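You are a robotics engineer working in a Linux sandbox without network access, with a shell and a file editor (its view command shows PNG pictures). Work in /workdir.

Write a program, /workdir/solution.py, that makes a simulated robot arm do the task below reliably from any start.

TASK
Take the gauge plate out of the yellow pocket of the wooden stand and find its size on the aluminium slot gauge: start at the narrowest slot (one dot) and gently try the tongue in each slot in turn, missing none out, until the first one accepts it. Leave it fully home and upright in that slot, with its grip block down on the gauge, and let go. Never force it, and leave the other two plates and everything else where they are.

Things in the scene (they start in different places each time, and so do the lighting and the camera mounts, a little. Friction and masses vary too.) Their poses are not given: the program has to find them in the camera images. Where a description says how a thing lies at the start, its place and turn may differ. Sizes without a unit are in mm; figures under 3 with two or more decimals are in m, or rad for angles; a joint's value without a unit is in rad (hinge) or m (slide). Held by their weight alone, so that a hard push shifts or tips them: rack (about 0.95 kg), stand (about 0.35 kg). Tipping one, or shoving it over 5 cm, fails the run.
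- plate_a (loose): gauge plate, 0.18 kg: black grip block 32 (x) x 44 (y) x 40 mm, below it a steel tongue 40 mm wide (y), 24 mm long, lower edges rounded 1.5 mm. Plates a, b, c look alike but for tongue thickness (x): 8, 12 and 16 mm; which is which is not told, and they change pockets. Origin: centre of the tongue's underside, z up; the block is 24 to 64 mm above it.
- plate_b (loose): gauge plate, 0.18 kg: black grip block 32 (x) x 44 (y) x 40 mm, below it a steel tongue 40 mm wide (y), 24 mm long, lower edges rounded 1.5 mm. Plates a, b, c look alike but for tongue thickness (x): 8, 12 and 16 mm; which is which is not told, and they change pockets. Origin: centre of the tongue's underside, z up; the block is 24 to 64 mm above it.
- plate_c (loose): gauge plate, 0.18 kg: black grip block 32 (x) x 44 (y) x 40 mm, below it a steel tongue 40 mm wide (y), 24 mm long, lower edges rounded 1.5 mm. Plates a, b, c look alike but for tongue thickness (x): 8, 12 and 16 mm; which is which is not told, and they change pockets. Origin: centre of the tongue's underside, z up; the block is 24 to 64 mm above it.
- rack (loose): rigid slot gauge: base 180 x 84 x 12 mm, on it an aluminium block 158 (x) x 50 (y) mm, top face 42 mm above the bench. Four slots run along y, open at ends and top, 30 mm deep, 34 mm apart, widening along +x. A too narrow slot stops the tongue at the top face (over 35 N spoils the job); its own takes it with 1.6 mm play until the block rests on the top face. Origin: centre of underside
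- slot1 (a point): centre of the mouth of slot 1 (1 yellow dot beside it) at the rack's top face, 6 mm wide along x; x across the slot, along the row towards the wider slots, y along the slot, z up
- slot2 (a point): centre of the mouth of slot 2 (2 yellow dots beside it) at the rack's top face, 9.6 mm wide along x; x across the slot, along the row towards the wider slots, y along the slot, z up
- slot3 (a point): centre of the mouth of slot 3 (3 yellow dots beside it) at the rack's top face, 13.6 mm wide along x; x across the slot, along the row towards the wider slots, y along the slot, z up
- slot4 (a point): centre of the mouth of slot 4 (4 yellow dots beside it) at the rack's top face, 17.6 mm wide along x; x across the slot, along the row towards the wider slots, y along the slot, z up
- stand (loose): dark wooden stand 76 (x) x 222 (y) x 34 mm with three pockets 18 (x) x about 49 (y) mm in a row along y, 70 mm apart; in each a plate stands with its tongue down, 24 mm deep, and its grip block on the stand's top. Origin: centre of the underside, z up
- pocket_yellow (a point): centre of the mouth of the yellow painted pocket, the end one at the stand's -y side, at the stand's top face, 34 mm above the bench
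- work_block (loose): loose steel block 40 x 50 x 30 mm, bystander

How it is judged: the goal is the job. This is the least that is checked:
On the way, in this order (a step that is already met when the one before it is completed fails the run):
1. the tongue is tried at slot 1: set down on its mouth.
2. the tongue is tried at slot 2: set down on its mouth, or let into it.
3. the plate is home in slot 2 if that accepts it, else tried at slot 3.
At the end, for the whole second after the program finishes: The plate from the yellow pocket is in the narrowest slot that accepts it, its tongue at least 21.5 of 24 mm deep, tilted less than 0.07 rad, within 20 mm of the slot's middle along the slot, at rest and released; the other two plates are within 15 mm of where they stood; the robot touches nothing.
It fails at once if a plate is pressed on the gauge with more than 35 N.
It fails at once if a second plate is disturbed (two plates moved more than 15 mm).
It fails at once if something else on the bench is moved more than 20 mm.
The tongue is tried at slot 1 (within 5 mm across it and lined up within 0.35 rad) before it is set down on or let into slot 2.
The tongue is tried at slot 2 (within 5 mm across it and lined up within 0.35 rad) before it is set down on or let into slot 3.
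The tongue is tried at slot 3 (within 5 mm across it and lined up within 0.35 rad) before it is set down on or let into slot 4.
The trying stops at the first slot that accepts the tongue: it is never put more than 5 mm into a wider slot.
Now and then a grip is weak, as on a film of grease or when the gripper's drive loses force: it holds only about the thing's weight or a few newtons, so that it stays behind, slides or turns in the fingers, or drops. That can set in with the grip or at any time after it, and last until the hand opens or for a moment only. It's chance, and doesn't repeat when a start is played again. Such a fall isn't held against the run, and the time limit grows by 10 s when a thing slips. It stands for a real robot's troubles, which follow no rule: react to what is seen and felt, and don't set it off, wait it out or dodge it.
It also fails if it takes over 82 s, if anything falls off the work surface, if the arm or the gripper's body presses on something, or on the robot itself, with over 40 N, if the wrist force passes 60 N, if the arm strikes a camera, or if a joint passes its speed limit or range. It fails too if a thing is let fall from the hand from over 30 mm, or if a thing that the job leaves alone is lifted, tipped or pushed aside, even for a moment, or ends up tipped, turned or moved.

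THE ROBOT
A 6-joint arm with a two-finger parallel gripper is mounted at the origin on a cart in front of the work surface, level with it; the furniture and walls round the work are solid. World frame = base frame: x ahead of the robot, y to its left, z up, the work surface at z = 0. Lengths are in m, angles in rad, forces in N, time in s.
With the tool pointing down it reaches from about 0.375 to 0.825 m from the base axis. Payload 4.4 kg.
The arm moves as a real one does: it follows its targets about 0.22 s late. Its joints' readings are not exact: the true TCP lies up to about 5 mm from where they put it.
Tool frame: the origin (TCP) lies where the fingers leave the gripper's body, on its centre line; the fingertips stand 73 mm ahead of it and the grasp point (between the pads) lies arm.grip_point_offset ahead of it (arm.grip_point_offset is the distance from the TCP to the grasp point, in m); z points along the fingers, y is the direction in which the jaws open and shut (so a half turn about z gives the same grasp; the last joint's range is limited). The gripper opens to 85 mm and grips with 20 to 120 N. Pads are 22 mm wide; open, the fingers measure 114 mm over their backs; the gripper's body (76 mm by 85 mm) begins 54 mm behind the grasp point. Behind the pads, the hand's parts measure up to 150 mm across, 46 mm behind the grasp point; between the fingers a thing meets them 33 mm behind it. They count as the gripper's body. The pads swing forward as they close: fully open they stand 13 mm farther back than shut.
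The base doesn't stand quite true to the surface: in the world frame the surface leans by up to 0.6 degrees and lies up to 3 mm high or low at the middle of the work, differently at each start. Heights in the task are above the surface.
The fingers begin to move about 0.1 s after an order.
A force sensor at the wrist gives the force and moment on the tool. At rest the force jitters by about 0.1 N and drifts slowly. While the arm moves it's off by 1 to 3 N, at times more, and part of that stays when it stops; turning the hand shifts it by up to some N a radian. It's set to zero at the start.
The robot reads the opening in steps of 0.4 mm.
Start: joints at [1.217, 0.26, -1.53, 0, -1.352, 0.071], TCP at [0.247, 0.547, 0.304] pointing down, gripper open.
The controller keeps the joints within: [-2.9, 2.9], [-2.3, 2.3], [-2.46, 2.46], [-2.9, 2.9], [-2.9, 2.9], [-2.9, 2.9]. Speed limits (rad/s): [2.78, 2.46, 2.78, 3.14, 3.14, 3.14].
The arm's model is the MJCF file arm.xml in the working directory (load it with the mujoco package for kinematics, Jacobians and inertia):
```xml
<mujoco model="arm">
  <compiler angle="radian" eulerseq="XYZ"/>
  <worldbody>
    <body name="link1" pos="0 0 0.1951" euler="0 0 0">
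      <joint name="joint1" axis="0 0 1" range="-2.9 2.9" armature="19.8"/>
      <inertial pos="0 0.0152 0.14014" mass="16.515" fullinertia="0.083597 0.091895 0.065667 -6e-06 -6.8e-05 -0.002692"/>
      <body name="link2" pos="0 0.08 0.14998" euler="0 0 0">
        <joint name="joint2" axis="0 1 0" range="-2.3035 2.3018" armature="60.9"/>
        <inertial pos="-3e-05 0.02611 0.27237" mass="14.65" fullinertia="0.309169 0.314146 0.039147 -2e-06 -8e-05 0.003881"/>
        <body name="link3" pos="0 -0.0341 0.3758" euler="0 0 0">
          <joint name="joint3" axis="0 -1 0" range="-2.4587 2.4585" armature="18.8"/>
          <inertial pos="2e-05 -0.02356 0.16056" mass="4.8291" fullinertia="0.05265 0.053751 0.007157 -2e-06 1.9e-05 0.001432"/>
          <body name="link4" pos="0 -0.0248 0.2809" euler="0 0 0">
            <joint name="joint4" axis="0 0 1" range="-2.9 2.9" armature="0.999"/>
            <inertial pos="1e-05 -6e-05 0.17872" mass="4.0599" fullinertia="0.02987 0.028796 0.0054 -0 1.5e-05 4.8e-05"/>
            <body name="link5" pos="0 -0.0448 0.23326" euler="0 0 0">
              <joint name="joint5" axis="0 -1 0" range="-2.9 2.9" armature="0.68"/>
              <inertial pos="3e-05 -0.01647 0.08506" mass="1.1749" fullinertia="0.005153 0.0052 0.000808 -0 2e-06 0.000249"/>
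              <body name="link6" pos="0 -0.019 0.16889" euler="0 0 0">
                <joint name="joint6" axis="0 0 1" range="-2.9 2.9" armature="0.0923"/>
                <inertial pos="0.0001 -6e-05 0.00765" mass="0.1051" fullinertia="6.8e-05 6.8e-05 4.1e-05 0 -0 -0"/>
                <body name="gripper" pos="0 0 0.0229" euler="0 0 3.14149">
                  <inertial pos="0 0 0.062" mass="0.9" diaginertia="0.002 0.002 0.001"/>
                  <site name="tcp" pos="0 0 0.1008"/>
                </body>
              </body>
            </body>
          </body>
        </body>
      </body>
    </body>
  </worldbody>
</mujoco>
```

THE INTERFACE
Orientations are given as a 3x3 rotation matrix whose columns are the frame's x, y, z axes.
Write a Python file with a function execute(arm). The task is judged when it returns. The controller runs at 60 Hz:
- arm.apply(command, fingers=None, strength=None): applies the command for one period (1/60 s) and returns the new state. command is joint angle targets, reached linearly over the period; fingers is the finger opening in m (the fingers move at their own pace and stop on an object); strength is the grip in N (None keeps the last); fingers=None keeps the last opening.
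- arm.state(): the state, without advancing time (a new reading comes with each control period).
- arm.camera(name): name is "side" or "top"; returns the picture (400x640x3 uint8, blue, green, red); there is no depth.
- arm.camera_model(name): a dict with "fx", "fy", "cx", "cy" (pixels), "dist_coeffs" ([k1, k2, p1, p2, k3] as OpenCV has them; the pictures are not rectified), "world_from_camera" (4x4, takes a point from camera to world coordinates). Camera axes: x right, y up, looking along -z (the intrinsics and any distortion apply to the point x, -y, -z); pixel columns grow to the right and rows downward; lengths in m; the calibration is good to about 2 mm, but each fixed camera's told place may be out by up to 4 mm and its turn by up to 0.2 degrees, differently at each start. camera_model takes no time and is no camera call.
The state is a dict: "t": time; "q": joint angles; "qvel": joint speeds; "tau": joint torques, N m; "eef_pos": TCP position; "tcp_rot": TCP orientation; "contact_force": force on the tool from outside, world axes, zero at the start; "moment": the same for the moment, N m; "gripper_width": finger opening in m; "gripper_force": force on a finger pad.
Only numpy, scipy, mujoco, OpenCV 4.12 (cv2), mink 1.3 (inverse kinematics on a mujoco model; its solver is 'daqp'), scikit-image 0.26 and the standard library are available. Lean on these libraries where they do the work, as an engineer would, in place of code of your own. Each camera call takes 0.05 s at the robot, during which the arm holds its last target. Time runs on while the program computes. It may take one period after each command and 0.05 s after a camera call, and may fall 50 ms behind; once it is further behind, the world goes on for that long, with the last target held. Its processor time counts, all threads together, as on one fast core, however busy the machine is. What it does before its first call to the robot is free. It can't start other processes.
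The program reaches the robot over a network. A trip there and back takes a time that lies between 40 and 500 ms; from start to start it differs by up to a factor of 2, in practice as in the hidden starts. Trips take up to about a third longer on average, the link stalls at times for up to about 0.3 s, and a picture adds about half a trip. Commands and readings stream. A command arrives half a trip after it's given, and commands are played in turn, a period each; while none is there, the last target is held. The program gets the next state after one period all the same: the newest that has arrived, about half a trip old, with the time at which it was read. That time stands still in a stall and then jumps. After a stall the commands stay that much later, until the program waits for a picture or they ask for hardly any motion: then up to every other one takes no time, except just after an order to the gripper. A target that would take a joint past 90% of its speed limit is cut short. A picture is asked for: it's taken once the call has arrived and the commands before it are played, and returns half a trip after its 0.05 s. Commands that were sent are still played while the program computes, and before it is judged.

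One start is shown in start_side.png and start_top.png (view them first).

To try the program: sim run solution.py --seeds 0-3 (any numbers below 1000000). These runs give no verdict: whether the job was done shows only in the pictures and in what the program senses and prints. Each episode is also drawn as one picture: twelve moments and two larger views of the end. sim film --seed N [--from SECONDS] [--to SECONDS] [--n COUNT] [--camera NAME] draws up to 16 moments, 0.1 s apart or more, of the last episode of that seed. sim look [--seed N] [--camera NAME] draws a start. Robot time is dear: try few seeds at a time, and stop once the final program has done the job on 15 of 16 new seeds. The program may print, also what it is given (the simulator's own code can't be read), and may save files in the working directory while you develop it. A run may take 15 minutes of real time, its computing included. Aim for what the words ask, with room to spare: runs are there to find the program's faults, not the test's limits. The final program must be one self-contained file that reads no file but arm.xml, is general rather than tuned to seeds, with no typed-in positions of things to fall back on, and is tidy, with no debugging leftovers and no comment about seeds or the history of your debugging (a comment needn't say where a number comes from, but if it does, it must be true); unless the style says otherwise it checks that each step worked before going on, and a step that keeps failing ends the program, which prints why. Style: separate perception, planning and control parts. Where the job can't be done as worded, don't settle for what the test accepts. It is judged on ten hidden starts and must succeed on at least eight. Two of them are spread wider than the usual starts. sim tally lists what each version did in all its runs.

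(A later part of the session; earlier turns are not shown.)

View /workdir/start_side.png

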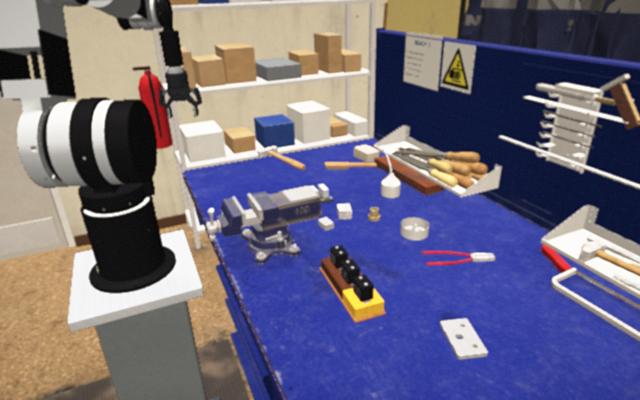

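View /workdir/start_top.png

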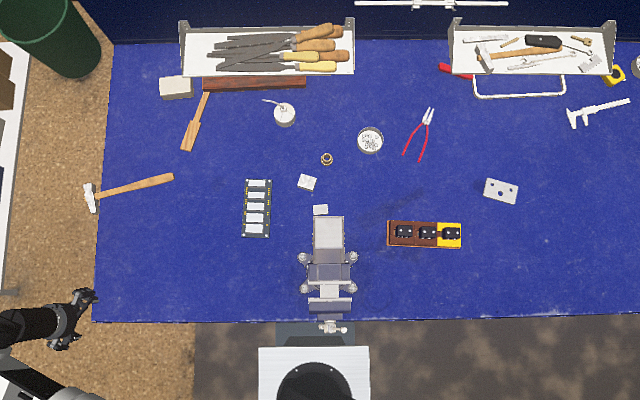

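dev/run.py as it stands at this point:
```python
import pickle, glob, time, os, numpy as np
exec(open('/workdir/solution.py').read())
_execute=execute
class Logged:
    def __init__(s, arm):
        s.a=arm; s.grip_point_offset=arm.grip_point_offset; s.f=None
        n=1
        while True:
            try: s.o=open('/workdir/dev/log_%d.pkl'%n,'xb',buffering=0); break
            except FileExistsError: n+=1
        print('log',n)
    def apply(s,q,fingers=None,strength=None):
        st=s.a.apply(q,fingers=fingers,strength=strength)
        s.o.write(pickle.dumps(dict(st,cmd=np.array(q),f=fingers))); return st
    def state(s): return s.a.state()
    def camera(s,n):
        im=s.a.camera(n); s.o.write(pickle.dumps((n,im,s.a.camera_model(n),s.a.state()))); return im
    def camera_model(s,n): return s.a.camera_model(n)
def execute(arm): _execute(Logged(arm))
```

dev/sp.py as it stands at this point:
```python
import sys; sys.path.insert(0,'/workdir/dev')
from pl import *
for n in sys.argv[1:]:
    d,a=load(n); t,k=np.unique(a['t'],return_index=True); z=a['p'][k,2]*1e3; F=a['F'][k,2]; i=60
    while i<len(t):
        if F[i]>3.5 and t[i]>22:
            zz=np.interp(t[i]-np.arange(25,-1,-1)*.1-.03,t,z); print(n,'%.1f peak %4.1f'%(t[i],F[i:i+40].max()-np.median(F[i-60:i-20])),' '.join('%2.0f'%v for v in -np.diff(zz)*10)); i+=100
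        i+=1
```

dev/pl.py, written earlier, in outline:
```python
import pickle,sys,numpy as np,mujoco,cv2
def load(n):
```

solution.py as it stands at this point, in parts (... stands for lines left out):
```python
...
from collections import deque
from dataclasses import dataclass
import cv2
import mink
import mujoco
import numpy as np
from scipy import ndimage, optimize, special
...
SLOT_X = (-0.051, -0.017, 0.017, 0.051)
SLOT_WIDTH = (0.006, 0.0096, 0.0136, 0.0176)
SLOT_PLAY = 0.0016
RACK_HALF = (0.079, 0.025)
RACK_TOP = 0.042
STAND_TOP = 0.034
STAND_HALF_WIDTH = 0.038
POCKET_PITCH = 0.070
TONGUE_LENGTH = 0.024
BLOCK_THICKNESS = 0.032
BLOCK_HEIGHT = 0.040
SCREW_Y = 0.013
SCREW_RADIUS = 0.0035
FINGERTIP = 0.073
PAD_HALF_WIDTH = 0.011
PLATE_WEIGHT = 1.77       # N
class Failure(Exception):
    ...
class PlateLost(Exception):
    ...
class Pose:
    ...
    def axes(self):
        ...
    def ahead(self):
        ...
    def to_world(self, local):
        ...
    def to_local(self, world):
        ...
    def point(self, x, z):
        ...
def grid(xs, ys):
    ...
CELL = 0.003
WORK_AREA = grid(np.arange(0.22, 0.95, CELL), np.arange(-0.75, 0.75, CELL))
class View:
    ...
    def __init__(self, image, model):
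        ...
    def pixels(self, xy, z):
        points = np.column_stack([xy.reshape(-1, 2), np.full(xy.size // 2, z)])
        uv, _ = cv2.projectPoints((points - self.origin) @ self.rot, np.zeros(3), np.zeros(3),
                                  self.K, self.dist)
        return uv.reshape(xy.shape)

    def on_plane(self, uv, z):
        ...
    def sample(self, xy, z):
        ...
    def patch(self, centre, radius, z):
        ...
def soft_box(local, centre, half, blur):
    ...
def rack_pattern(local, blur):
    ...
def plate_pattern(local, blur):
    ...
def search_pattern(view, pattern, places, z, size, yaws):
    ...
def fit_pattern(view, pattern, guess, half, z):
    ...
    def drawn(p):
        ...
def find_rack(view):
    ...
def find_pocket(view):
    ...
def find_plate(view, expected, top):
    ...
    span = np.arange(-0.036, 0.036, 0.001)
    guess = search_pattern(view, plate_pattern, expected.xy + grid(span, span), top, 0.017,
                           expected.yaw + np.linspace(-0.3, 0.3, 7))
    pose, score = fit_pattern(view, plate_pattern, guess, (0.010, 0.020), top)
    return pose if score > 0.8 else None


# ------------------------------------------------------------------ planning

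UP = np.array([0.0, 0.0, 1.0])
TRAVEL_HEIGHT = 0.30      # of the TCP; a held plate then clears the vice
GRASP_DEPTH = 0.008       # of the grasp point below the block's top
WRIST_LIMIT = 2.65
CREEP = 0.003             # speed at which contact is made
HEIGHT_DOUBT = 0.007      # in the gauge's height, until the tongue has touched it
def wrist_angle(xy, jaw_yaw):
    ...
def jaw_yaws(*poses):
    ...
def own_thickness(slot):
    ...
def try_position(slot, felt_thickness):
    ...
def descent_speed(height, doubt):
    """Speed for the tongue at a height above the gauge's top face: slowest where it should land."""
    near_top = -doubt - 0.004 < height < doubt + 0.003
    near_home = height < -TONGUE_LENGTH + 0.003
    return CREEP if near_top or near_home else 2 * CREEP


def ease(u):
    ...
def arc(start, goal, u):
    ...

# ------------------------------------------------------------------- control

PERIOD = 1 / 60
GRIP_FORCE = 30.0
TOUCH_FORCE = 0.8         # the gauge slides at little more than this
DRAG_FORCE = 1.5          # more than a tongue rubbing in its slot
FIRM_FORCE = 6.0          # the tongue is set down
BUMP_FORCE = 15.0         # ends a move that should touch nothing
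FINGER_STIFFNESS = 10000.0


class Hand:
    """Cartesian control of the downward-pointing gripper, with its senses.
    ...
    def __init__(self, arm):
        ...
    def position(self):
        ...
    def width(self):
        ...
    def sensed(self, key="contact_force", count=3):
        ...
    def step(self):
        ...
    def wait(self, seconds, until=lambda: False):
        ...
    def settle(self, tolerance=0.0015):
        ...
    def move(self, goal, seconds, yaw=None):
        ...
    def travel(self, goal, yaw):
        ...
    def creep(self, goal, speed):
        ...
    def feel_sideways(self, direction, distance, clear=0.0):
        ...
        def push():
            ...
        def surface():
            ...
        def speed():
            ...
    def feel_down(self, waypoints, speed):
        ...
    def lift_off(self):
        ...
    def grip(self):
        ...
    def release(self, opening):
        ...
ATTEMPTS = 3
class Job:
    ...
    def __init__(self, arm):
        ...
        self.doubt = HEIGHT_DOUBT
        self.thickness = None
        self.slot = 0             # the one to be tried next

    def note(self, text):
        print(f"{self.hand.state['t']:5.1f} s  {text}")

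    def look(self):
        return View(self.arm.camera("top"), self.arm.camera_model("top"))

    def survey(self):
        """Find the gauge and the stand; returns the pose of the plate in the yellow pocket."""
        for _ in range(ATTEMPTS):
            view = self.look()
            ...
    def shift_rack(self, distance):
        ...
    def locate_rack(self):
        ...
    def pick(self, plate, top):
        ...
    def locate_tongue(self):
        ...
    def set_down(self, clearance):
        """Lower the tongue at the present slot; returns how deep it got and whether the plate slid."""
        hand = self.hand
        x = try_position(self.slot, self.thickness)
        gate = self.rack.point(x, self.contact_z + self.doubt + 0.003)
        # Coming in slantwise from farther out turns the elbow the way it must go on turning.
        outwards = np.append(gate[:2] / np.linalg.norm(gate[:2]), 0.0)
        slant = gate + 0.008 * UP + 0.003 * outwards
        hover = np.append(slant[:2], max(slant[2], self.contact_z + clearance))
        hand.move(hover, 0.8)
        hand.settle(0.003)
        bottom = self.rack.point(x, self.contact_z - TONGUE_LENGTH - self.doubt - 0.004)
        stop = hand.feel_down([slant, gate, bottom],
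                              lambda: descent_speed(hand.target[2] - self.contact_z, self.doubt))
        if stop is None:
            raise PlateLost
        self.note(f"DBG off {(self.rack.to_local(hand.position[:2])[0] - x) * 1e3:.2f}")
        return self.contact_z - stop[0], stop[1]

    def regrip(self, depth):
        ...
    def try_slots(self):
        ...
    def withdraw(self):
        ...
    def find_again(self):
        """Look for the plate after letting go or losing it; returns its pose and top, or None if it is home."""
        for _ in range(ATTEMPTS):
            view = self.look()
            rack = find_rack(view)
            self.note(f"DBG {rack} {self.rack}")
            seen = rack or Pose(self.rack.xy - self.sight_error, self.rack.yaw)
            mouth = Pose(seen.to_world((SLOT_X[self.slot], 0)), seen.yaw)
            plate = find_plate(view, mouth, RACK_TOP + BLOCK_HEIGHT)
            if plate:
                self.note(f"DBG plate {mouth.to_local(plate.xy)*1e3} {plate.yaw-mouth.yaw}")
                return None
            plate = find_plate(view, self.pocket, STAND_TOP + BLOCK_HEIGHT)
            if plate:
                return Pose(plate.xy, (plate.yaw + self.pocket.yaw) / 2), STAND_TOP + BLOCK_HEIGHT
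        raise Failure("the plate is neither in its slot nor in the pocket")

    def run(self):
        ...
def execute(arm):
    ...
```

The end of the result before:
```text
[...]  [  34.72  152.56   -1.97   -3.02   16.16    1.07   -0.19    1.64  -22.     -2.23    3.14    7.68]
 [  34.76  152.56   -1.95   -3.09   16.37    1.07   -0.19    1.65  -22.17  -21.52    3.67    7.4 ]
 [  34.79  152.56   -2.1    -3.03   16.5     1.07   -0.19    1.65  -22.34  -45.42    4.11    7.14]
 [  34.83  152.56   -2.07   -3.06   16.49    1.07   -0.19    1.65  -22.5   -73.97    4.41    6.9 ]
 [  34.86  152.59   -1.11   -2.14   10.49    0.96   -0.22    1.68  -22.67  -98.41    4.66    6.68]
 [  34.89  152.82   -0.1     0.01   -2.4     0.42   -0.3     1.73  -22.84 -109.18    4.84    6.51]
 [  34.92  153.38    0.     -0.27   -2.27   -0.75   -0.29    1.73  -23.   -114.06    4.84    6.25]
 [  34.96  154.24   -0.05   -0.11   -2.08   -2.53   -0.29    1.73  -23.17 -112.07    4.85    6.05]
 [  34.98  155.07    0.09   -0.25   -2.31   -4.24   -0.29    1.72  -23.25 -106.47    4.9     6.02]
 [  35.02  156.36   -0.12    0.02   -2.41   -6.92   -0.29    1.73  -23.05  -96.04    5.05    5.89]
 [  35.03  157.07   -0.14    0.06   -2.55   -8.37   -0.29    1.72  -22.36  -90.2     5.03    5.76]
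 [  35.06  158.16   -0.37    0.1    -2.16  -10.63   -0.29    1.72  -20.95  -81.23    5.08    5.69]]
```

```bash
cd /workdir; cat > dev/ed.py <<'E'
s=open('/workdir/solution.py').read()
def rep(a,b):
    global s
    assert s.count(a)==1,a
    s=s.replace(a,b)
def between(a,b,new):
    global s
    i=s.index(a); j=s.index(b,i); s=s[:i]+new+s[j:]
def save(): open('/workdir/solution.py','w').write(s)
E
python - <<'E'
exec(open('dev/ed.py').read())
rep("FIRM_FORCE = 6.0","FIRM_FORCE = 4.5")
between("    near_top =","\n\n\ndef ease",'''    margin = min(max(height - doubt - 0.003, -doubt - 0.004 - height), height + TONGUE_LENGTH - 0.003)
    return float(np.interp(margin, (0.0, 0.003), (CREEP, 2 * CREEP)))''')
rep("self.doubt + 0.003)\n        # Coming","self.doubt + 0.004)\n        # Coming")
rep("gate + 0.008 * UP + 0.003 * outwards","gate + 0.010 * UP + 0.002 * outwards")
rep("""        hand.move(hover, 0.8)
        hand.settle(0.003)
""","""        hand.move(hover, 1.0)
""")
rep("""        points = np.column_stack([xy.reshape(-1, 2), np.full(xy.size // 2, z)])
""","""        points = np.column_stack([xy.reshape(-1, 2), np.broadcast_to(z, xy.shape[:-1]).ravel()])
""")
rep("""# ------------------------------------------------------------------ planning
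""",'''def block_height(side, xy):
    """How high the black block at that place reaches as seen from the side, or None if hidden."""
    towards = xy - side.origin[:2]
    sight = Pose(xy, np.arctan2(towards[1], towards[0]))
    heights = np.arange(0.060, 0.150, 0.001)
    near_side = sight.to_world([(0.02, y) for y in np.linspace(-0.01, 0.01, 5)])
    value = side.sample(np.tile(near_side, (len(heights), 1, 1)), heights[:, None]).max(axis=2).min(axis=1)
    if value.min() > 0.6 * value[-10:].mean():
        return None
    return heights[value < (value.min() + value[-10:].mean()) / 2].max()


# ------------------------------------------------------------------ planning
''')
rep("near_side = sight","far_edge = sight"); rep("np.tile(near_side","np.tile(far_edge")
rep('''    def look(self):
        return View(self.arm.camera("top"), self.arm.camera_model("top"))''','''    def look(self, camera="top"):
        return View(self.arm.camera(camera), self.arm.camera_model(camera))''')
rep('''            rack = find_rack(view)
            self.note(f"DBG {rack} {self.rack}")
            seen = rack or Pose''','''            seen = Pose''')
rep('''{plate.yaw-mouth.yaw}")''','''{plate.yaw-mouth.yaw} {block_height(self.look('side'), plate.xy)}")''')
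save()
E
sim run dev/run.py --seeds 7-14 | grep -v drawn
```

```text
seed 7: ran (57.54 s, 0.28 s of it while the program computed)
  peaks (forces smoothed over 0.04 s; joint_speed as a share of its limit): {'wrist_N': 18.74, 'joint_speed': 0.48}
  printed:
    log 10
      9.6 s  gauge felt -0.8 mm from where it was seen, nudged 0.8 mm
     18.9 s  plate lifted, 1.4 N
     27.7 s  tongue feels 12.7 mm thick, gauge nudged 0.6 mm
     35.0 s  DBG off 0.05
     35.0 s  slot 1 stops the tongue -5.5
     40.0 s  DBG off -0.01
     40.0 s  slot 2 stops the tongue 0.1
     51.0 s  DBG off -0.01
     51.0 s  slot 3 accepts the tongue, 23.9 mm down
     55.5 s  DBG plate [-0.24499047  1.02539915] 0.01433144743577408 0.08300000000000002
     55.5 s  done: the plate is home in slot 3
seed 8: ran (58.33 s, 0.27 s of it while the program computed)
  peaks (forces smoothed over 0.04 s; joint_speed as a share of its limit): {'wrist_N': 17.12, 'joint_speed': 0.48}
  printed:
    log 11
      9.0 s  gauge felt -1.4 mm from where it was seen, nudged 0.7 mm
     18.3 s  plate lifted, 2.3 N
     27.4 s  tongue feels 12.1 mm thick, gauge nudged 0.8 mm
     36.4 s  DBG off 0.19
     36.4 s  slot 1 stops the tongue 0.4
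     41.5 s  DBG off -0.02
     41.5 s  slot 2 stops the tongue 0.3
     52.3 s  DBG off 0.14
     52.3 s  slot 3 accepts the tongue, 24.2 mm down
     56.4 s  DBG plate [0.34746026 2.0384656 ] -0.03145094149290606 0.07300000000000001
     56.4 s  done: the plate is home in slot 3
seed 9: ran (50.45 s, 0.28 s of it while the program computed)
  peaks (forces smoothed over 0.04 s; joint_speed as a share of its limit): {'wrist_N': 12.02, 'joint_speed': 0.48}
  printed:
    log 8
      6.9 s  gauge felt -6.9 mm from where it was seen, nudged 0.4 mm
     16.1 s  plate lifted, 1.8 N
     25.6 s  tongue feels 8.4 mm thick, gauge nudged 0.8 mm
     33.9 s  DBG off 0.06
     33.9 s  slot 1 stops the tongue -2.1
     44.6 s  DBG off -0.01
     44.6 s  slot 2 accepts the tongue, 24.1 mm down
     48.6 s  DBG plate [0.09138964 2.57514928] 0.003948350903441533 0.07700000000000001
     48.6 s  done: the plate is home in slot 2
seed 10: ran (60.94 s, 0.33 s of it while the program computed)
  peaks (forces smoothed over 0.04 s; joint_speed as a share of its limit): {'wrist_N': 10.73, 'joint_speed': 0.46}
  printed:
    log 9
      9.6 s  gauge felt -3.2 mm from where it was seen, nudged 0.9 mm
     20.5 s  plate lifted, 1.8 N
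     30.2 s  tongue feels 11.5 mm thick, gauge nudged 1.0 mm
     38.5 s  DBG off 0.30
     38.5 s  slot 1 stops the tongue -2.3
     43.6 s  DBG off 0.01
     43.6 s  slot 2 stops the tongue 0.4
     54.5 s  DBG off -0.02
     54.5 s  slot 3 accepts the tongue, 24.3 mm down
     59.0 s  DBG plate [1.01824076 1.4735607 ] -0.009785060713241478 0.08600000000000002
     59.0 s  done: the plate is home in slot 3
seed 11: ran (57.1 s, 0.23 s of it while the program computed)
  peaks (forces smoothed over 0.04 s; joint_speed as a share of its limit): {'wrist_N': 20.23, 'joint_speed': 0.53}
  printed:
    log 12
     11.2 s  gauge felt +3.2 mm from where it was seen, nudged 0.9 mm
     20.6 s  plate lifted, 1.7 N
     30.0 s  tongue feels 8.3 mm thick, gauge nudged 0.8 mm
     39.6 s  DBG off 0.36
     39.6 s  slot 1 stops the tongue 1.5
     50.3 s  DBG off -0.01
     50.3 s  slot 2 accepts the tongue, 23.7 mm down
     55.0 s  DBG plate [-0.18593529  0.2639761 ] -0.006888964610586967 0.08200000000000002
     55.0 s  done: the plate is home in slot 2
seed 12: ran (65.06 s, 0.22 s of it while the program computed)
  peaks (forces smoothed over 0.04 s; joint_speed as a share of its limit): {'wrist_N': 14.77, 'joint_speed': 0.49}
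  printed:
    log 13
      9.2 s  gauge felt -2.1 mm from where it was seen, nudged 0.9 mm
     19.6 s  plate lifted, 2.3 N
     27.7 s  tongue feels 16.6 mm thick, gauge nudged 0.6 mm
     37.9 s  DBG off 0.08
     37.9 s  slot 1 stops the tongue 2.7
     42.9 s  DBG off 0.26
     42.9 s  slot 2 stops the tongue -0.1
     48.1 s  DBG off -0.00
     48.1 s  slot 3 stops the tongue -0.0
     58.7 s  DBG off -0.04
     58.7 s  slot 4 accepts the tongue, 23.8 mm down
     63.1 s  DBG plate [0.17112774 2.10108458] -0.017756046141482962 0.07900000000000001
     63.1 s  done: the plate is home in slot 4
seed 13: ran (55.38 s, 0.21 s of it while the program computed)
  peaks (forces smoothed over 0.04 s; joint_speed as a share of its limit): {'wrist_N': 3.19, 'joint_speed': 0.49}
  printed:
    log 14
      6.6 s  gauge felt -8.4 mm from where it was seen, nudged 0.7 mm
     15.9 s  plate lifted, 2.0 N
     25.1 s  tongue feels 12.4 mm thick, gauge nudged 0.8 mm
     33.2 s  DBG off 0.12
     33.2 s  slot 1 stops the tongue -2.6
     38.5 s  DBG off 0.28
     38.5 s  slot 2 stops the tongue 0.9
     49.1 s  DBG off 0.04
     49.1 s  slot 3 accepts the tongue, 24.5 mm down
     53.4 s  DBG plate [0.66975401 3.60011417] 0.005839489304825918 0.10100000000000003
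     53.4 s  done: the plate is home in slot 3
seed 14: ran (58.88 s, 0.26 s of it while the program computed)
  peaks (forces smoothed over 0.04 s; joint_speed as a share of its limit): {'wrist_N': 24.74, 'joint_speed': 0.49}
  printed:
    log 15
      9.2 s  gauge felt -0.8 mm from where it was seen, nudged 0.8 mm
     18.6 s  plate lifted, 1.7 N
     27.3 s  tongue feels 12.4 mm thick, gauge nudged 0.9 mm
     36.9 s  DBG off 0.10
     36.9 s  slot 1 stops the tongue 1.2
     42.0 s  DBG off 0.02
     42.0 s  slot 2 stops the tongue 0.1
     52.6 s  DBG off -0.00
     52.6 s  slot 3 accepts the tongue, 24.0 mm down
     56.8 s  DBG plate [-0.03966166  2.0294809 ] -0.024046105446760807 0.07500000000000001
     56.8 s  done: the plate is home in slot 3
8 run
```

```bash
cd /workdir; python dev/sp.py 8 9 10 11 12 13 15; python dev/pl.py 14 12 51; python - <<'E'
import sys; sys.path.insert(0,'/workdir/dev'); sys.path.insert(0,'/workdir')
from pl import *; import solution as S
o=[]
for n,k in ((10,2),(11,2),(8,1),(9,2),(12,1),(13,3),(14,2),(15,2)):
    d,a=load(n); v0=S.View(*d['pics'][0][1:3]); v1=S.View(*d['pics'][-1][1:3]); r=S.find_rack(v0)
    xy=r.to_world((S.SLOT_X[k],0)); u,v=v1.pixels(xy,.082).astype(int)
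    im=cv2.resize(d['pics'][-1][1][v-25:v+25,u-30:u+30],None,fx=6,fy=6,interpolation=cv2.INTER_CUBIC)
    for z in (.082,.106): cv2.circle(im,tuple(((v1.pixels(xy,z)-[u-30,v-25]+.5)*6).astype(int).tolist()),3,(0,0,255),-1)
    o.append(im)
cv2.imwrite('dev/m2.png',np.vstack([np.hstack(o[:4]),np.hstack(o[4:])]))
E
```

View /workdir/dev/m.png

View /workdir/dev/m2.png

```text
8 34.0 peak  9.4  3  3  3  3  3  3  3  3  3  3  3  3  3  3  3  3  3  3  3  3  3  3  3  3  2
8 44.6 peak 14.0  4  5  6  7  6  6  6  6  6  6  5  4  4  4  4  4  4  3  3  3  3  3  3  3  2
9 38.5 peak 12.2  3  3  3  3  3  3  3  3  3  3  3  3  2  3  3  3  3  3  3  3  3  3  3  3  3
9 43.6 peak 10.8  0  1  6 17 15  8  5  5  5  5  4  4  4  4  3  3  3  3  3  3  3  3  3  3  3
9 54.5 peak 12.7  6  6  6  6  6  6  6  6  6  5  5  4  4  5  5  4  3  2  3  3  3  3  3  3  2
10 35.0 peak 20.4  6  6  6  5  5  4  4  3  3  3  3  3  3  3  3  3  3  3  3  3  3  3  3  3  3
10 40.1 peak 14.3  1  2  5 15 15  8  5  5  6  5  5  3  3  3  3  3  4  3  3  3  3  3  3  3  2
10 51.0 peak 20.8  6  6  6  6  6  6  6  6  6  6  5  4  4  4  3  3  3  3  3  3  3  3  3  3  3
11 36.5 peak 11.6  3  3  3  3  3  3  3  2  3  3  3  3  3  3  3  3  3  3  3  3  3  3  3  3  3
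11 41.5 peak 10.4  1  2 11 17 12  6  5  5  5  5  3  2  2  3  4  4  3  3  3  3  3  3  3  3  3
11 52.3 peak 11.5  6  6  6  6  5  3  3  4  5  6  5  4  4  4  4  3  3  3  3  3  3  3  3  3  3
12 39.6 peak  8.9  3  3  3  3  3  3  3  3  3  3  3  3  3  3  3  3  3  3  3  3  3  3  3  3  2
12 50.3 peak 22.2  5  5  6  6  6  6  6  6  6  6  5  5  4  4  4  4  3  3  3  3  3  3  3  3  2
13 37.9 peak 14.9  3  3  3  3  3  3  3  3  3  3  3  3  2  1  1  2  3  3  3  3  3  3  3  3  3
13 42.9 peak 12.5  3  1  1  3 10 17 12  6  4  5  5  4  4  4  4  3  3  3  3  3  3  3  3  3  3
13 48.1 peak 13.2  2  6 16 15  8  5  4  5  5  5  4  4  3  3  2  1  1  2  2  3  3  3  3  3  2
13 58.7 peak  9.3  6  6  6  6  6  6  6  6  6  6  5  5  3  3  3  4  4  3  3  3  3  3  3  3  3
15 36.9 peak 25.1  3  3  3  3  3  3  3  3  3  3  3  3  3  3  3  3  3  3  3  3  3  3  3  3  3
15 42.0 peak 21.6  2  3  3  9 16 12  7  5  6  6  5  4  4  3  3  3  3  3  3  3  3  3  3  3  2
15 52.6 peak 26.9  6  6  6  6  6  6  6  6  6  5  5  4  4  4  3  3  3  3  3  3  3  3  3  3  3
```

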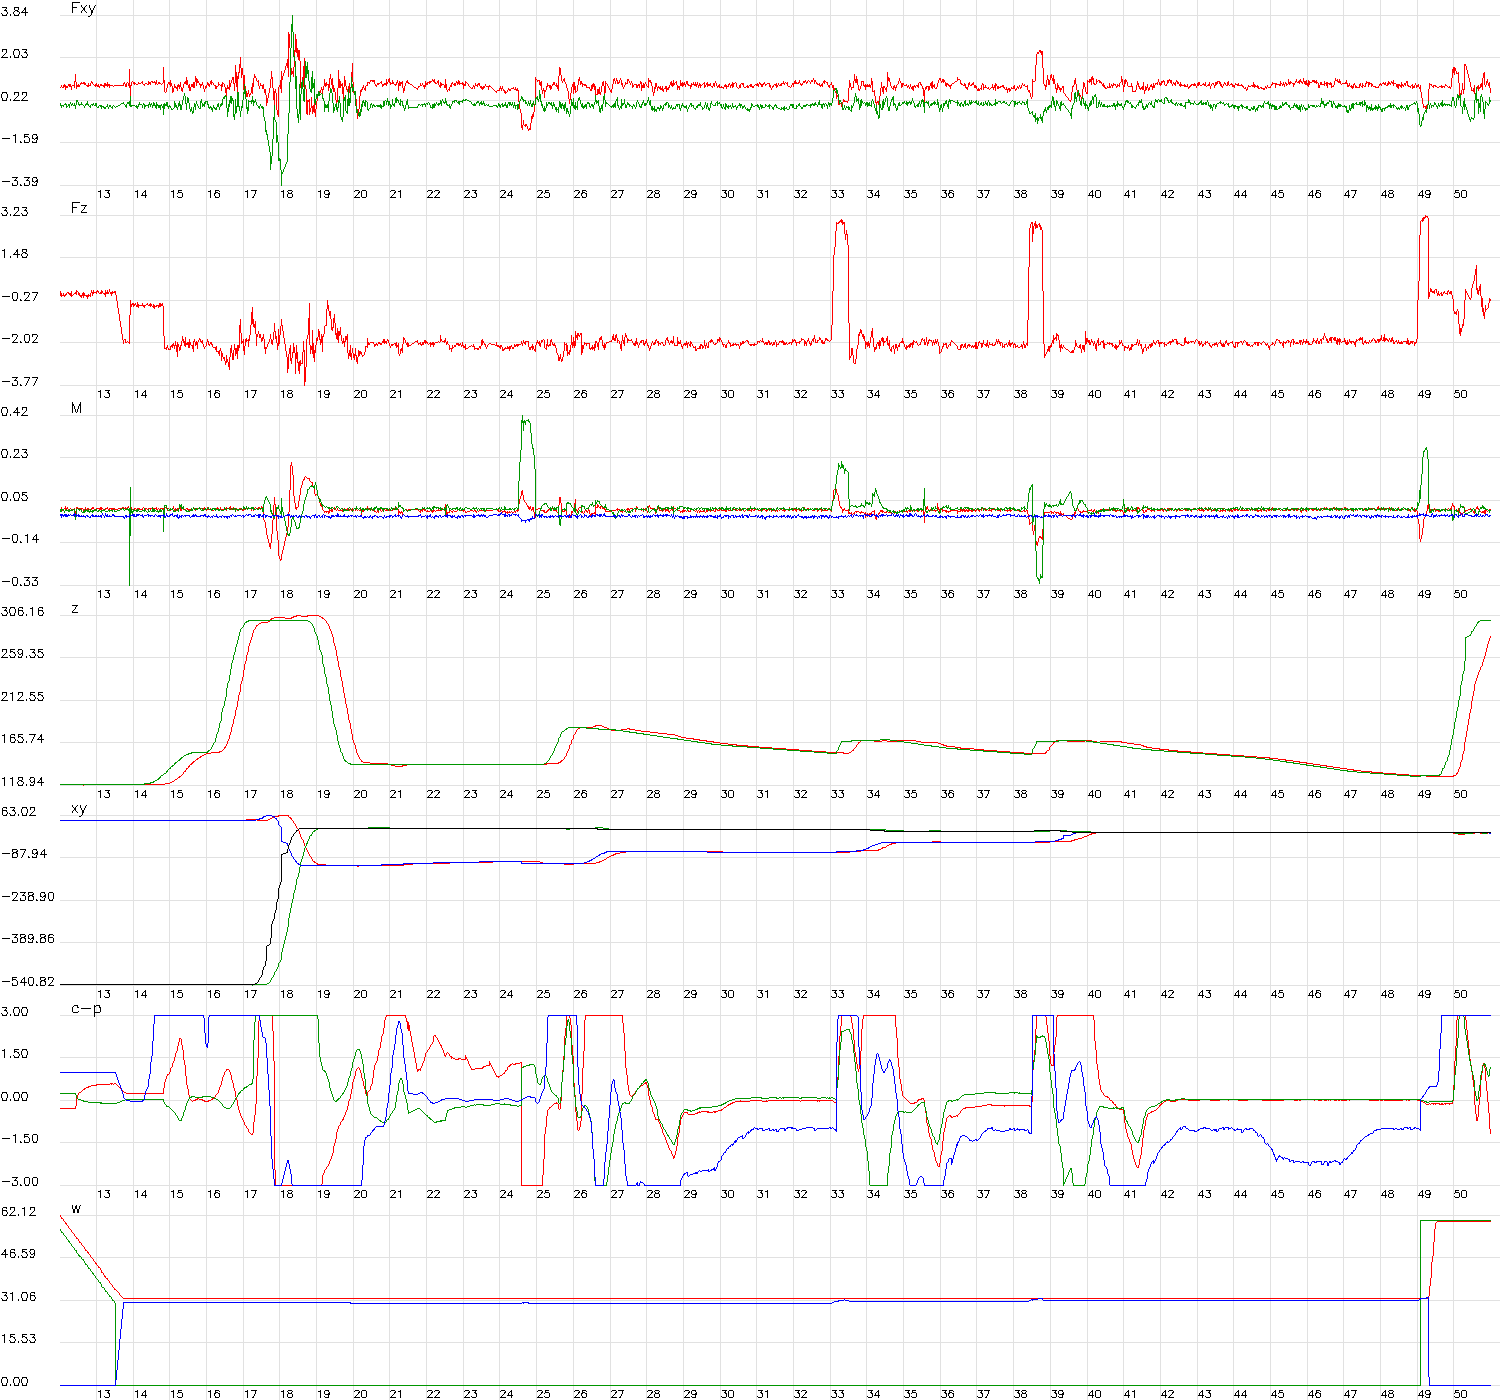

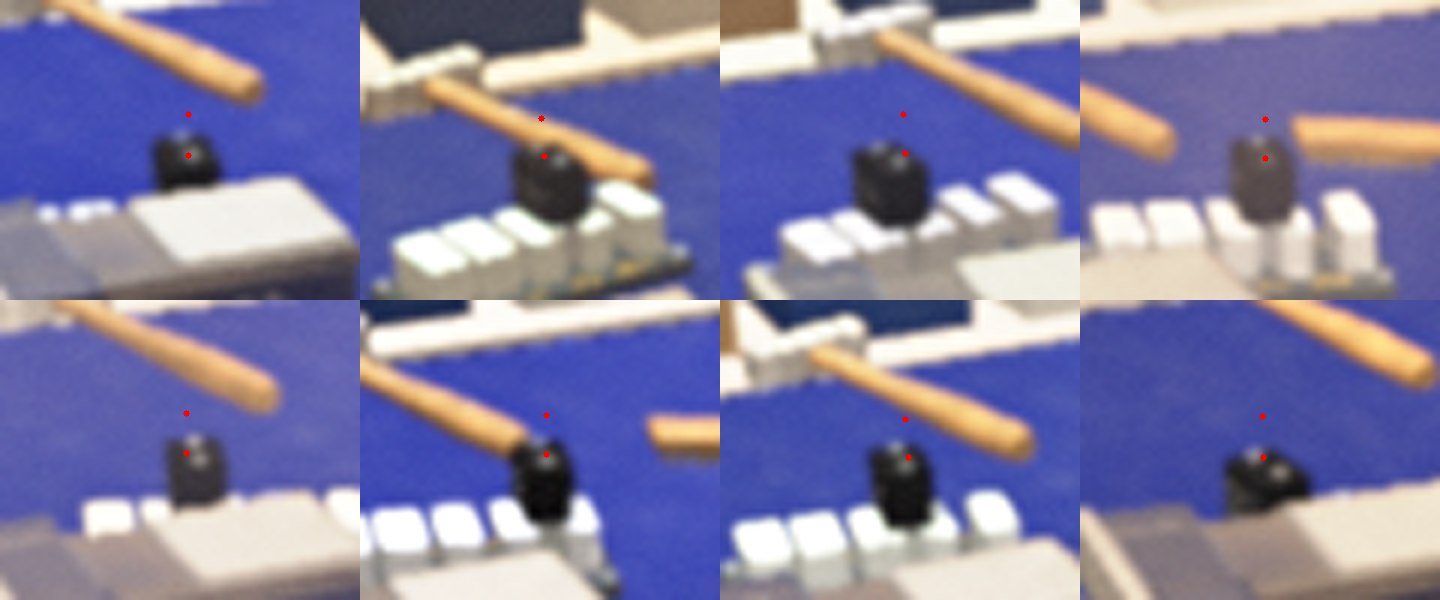

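```bash
cd /workdir; python - <<'E'
import sys; sys.path.insert(0,'/workdir/dev')
from pl import *
np.set_printoptions(suppress=True,linewidth=170)
for n,t0 in((15,36.75),(15,52.45),(12,50.15),(11,36.3)):
    d,a=load(n); R=d['rows']; s=np.where((a['t']>t0)&(a['t']<t0+.55))[0][::2]; g=lambda k:np.array([R[i][k] for i in s]); q=g('q'); c=g('cmd')
    print(np.c_[a['t'][s],a['p'][s,2]*1e3,a['F'][s],(q-q[0])[:,[1,2,4]]*1e3,(c-q[0])[:,1]*1e3,g('tau')[:,[1,2,4]]].round(2))
for n in range(1,16):
    d,a=load(n); print(n,round(a['t'][0],2),round(np.diff(a['t']).max(),2),(np.diff(a['t'])>.1).sum(),end=' | ')
E
```

```text
[[ 36.76 151.23   0.02   0.07  -1.57   0.     0.     0.     2.14   3.95   5.38   6.57]
 [ 36.79 151.16   0.15   0.06  -1.55   0.17  -0.06   0.24   2.31   3.91   5.29   6.5 ]
 [ 36.83 151.05  -0.05   0.3   -1.38   0.38  -0.14   0.54   2.49   4.01   5.31   6.49]
 [ 36.86 150.98  -0.07   0.2   -1.26   0.51  -0.18   0.71   2.66   3.99   5.29   6.49]
 [ 36.89 150.9   -0.43   0.76   2.11   0.66  -0.21   0.91   2.83   4.16   5.11   6.54]
 [ 36.94 150.83  -1.56   1.12   8.5    0.85  -0.18   1.08  -1.9    5.49   4.25   7.  ]
 [ 36.98 150.81  -2.09   1.16  11.85   0.93  -0.16   1.16  -6.9    6.73   4.03   7.16]
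 [ 37.01 150.79  -2.59   0.93  14.24   0.99  -0.16   1.22 -11.9    8.18   3.65   7.36]
 [ 37.04 150.77  -3.05   0.73  15.99   1.03  -0.14   1.27 -16.9    9.55   3.29   7.62]
 [ 37.08 150.76  -3.56   0.64  17.5    1.06  -0.14   1.33 -21.9   10.68   3.11   7.85]
 [ 37.11 150.75  -3.99   0.24  19.04   1.1   -0.14   1.39 -22.06  11.58   2.75   8.09]
 [ 37.14 150.74  -4.54   0.07  21.33   1.14  -0.12   1.45 -22.23  12.44   2.38   8.3 ]
 [ 37.17 150.72  -4.95   0.01  23.58   1.19  -0.12   1.48 -22.4    6.75   2.64   8.32]
 [ 37.21 150.72  -4.92   0.05  23.69   1.18  -0.12   1.48 -22.56 -10.64   3.33   7.93]
 [ 37.24 150.72  -4.8   -0.05  23.56   1.19  -0.12   1.48 -22.73 -35.27   3.74   7.52]
 [ 37.28 150.72  -4.8    0.03  23.51   1.18  -0.12   1.48 -22.9  -64.04   4.01   7.13]]
[[ 52.48 127.12   0.16  -0.    -1.44   0.     0.     0.     2.15 -11.35   4.55   6.55]
 [ 52.51 127.02   0.05  -0.04  -1.45   0.17  -0.04   0.21   2.32 -11.38   4.6    6.55]
 [ 52.53 126.95   0.02  -0.21  -1.4    0.29  -0.07   0.36   2.48 -11.41   4.57   6.53]
 [ 52.57 126.86  -0.24   0.42   0.37   0.45  -0.1    0.57   2.65 -11.41   4.42   6.53]
 [ 52.61 126.78  -0.9    1.35   5.22   0.61  -0.08   0.73   2.82 -10.59   3.94   6.69]
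 [ 52.64 126.74  -1.45   1.66   9.09   0.71  -0.06   0.8    0.61  -9.23   3.66   6.92]
 [ 52.68 126.72  -2.1    1.56  12.     0.77  -0.05   0.86   0.61  -7.83   3.48   7.12]
 [ 52.7  126.71  -2.59   1.54  13.46   0.79  -0.04   0.89   0.61  -6.61   3.28   7.29]
 [ 52.73 126.71  -3.22   1.6   14.55   0.81  -0.04   0.93   0.61  -5.22   3.13   7.54]
 [ 52.77 126.7   -3.21   0.91  15.31   0.82  -0.04   0.97   0.61  -3.99   2.92   7.67]
 [ 52.8  126.69  -3.92   0.76  17.18   0.84  -0.04   1.02   0.61  -3.15   2.67   8.03]
 [ 52.84 126.67  -4.75   0.72  20.13   0.89  -0.02   1.05   0.61  -2.35   2.37   8.28]
 [ 52.88 126.66  -5.36   0.77  23.24   0.93  -0.01   1.08   0.61  -1.95   2.28   8.49]
 [ 52.89 126.65  -5.61   0.84  24.71   0.96  -0.     1.08   0.61  -3.88   2.52   8.41]
 [ 52.92 126.65  -5.67   0.83  25.32   0.96   0.     1.08   0.61  -6.73   2.89   8.04]
 [ 52.97 126.52  -0.51  -0.29  -0.6    1.09  -0.15   1.63   0.61  -9.61   3.37   6.56]]
[[ 50.16 127.09  -0.04   0.54  -1.45   0.     0.     0.     1.83 -22.77   5.34   6.57]
 [ 50.21 126.98  -0.1    0.42  -1.43   0.18  -0.05   0.24   1.98 -22.54   5.28   6.53]
 [ 50.25 126.88  -0.04   0.37  -1.15   0.32  -0.09   0.46   2.13 -22.15   5.23   6.51]
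 [ 50.28 126.82  -0.77   1.04   2.56   0.43  -0.09   0.6    2.28 -21.59   4.83   6.64]
 [ 50.29 126.81  -0.82   1.21   3.58   0.45  -0.08   0.63   2.43 -21.38   4.73   6.76]
 [ 50.32 126.78  -1.49   1.79   7.09   0.52  -0.06   0.72   0.48 -20.11   4.53   6.81]
 [ 50.36 126.75  -2.15   1.99   9.66   0.57  -0.05   0.79   0.48 -18.57   4.25   7.05]
 [ 50.4  126.74  -2.73   1.88  11.9    0.61  -0.04   0.88   0.48 -16.8    3.98   7.38]
 [ 50.45 126.72  -3.33   1.52  13.84   0.65  -0.04   0.98   0.48 -15.06   3.72   7.66]
 [ 50.48 126.71  -3.79   1.48  15.76   0.67  -0.03   1.04   0.48 -14.25   3.46   7.83]
 [ 50.51 126.7   -4.09   1.33  17.36   0.69  -0.02   1.08   0.48 -13.63   3.29   7.93]
 [ 50.54 126.69  -4.64   1.43  19.96   0.73  -0.01   1.13   0.48 -14.03   3.3    8.  ]
 [ 50.58 126.68  -4.88   1.66  20.74   0.74  -0.01   1.12   0.48 -17.     3.71   7.84]
 [ 50.61 126.58  -0.61   0.49   0.33   0.84  -0.11   1.22   0.48 -19.45   4.05   7.49]
 [ 50.62 126.56  -0.68   0.13  -0.33   0.87  -0.13   1.21   0.48 -20.4    4.13   7.35]
 [ 50.66 126.58  -0.37   0.34   0.08   0.84  -0.11   1.22   0.48 -21.68   4.26   7.15]]
[[  36.32  151.98    0.37    1.21   -2.14    0.      0.      0.      1.25  -26.22    6.92    6.53]
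 [  36.35  151.88    0.47    1.42   -2.2     0.13   -0.05    0.18    1.38  -26.19    6.84    6.55]
 [  36.38  151.77    0.43    1.16   -2.28    0.26   -0.11    0.37    1.51  -26.24    6.84    6.49]
 [  36.41  151.71   -0.03    1.33    0.2     0.35   -0.13    0.5     1.64  -26.13    6.78    6.63]
 [  36.43  151.68   -0.35    1.43    3.18    0.42   -0.12    0.58    1.77  -25.55    6.35    6.69]
 [  36.47  151.64   -0.98    1.44    6.16    0.49   -0.1     0.63   -4.67  -24.36    6.04    6.93]
 [  36.49  151.63   -1.24    1.41    7.65    0.52   -0.1     0.66   -9.67  -23.14    5.69    7.13]
 [  36.52  151.62   -1.12    0.99    8.22    0.53   -0.1     0.74  -14.67  -22.13    5.47    7.16]
 [  36.58  151.62   -1.19    0.68    8.62    0.54   -0.09    0.98  -19.67  -20.26    5.05    7.17]
 [  36.61  151.62   -1.12    0.52    9.26    0.55   -0.09    1.12  -22.25  -22.23    5.01    7.19]
 [  36.63  151.62   -1.08    0.44    9.26    0.55   -0.09    1.17  -22.42  -31.93    5.34    7.17]
 [  36.67  151.62   -1.2     0.41    9.3     0.55   -0.09    1.16  -22.58  -52.26    5.68    6.94]
 [  36.7   151.61   -1.07    0.35    9.25    0.55   -0.09    1.16  -22.75  -78.27    5.9     6.65]
 [  36.74  151.62   -1.11    0.5     7.92    0.52   -0.11    1.17  -22.92 -113.23    6.22    6.34]
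 [  36.78  151.89    0.19    1.11   -2.96    0.01   -0.18    1.2   -23.08 -132.06    6.28    6.1 ]
 [  36.81  152.35    0.4     1.33   -2.66   -0.77   -0.16    1.21  -23.25 -137.89    6.43    6.05]
 [  36.83  153.01    0.1     1.19   -3.23   -1.91   -0.18    1.2   -23.42 -137.86    6.46    5.89]]
1 0.36 0.26 3 | 2 0.59 0.24 9 | 3 0.38 0.25 10 | 4 0.39 0.23 9 | 5 0.36 0.27 10 | 6 0.34 0.23 2 | 7 0.43 0.24 12 | 8 0.44 0.16 5 | 9 0.54 0.24 11 | 10 0.54 0.25 7 | 11 0.46 0.24 12 | 12 0.46 0.23 8 | 13 0.38 0.27 12 | 14 0.38 0.25 10 | 15 0.48 0.23 9 |
```

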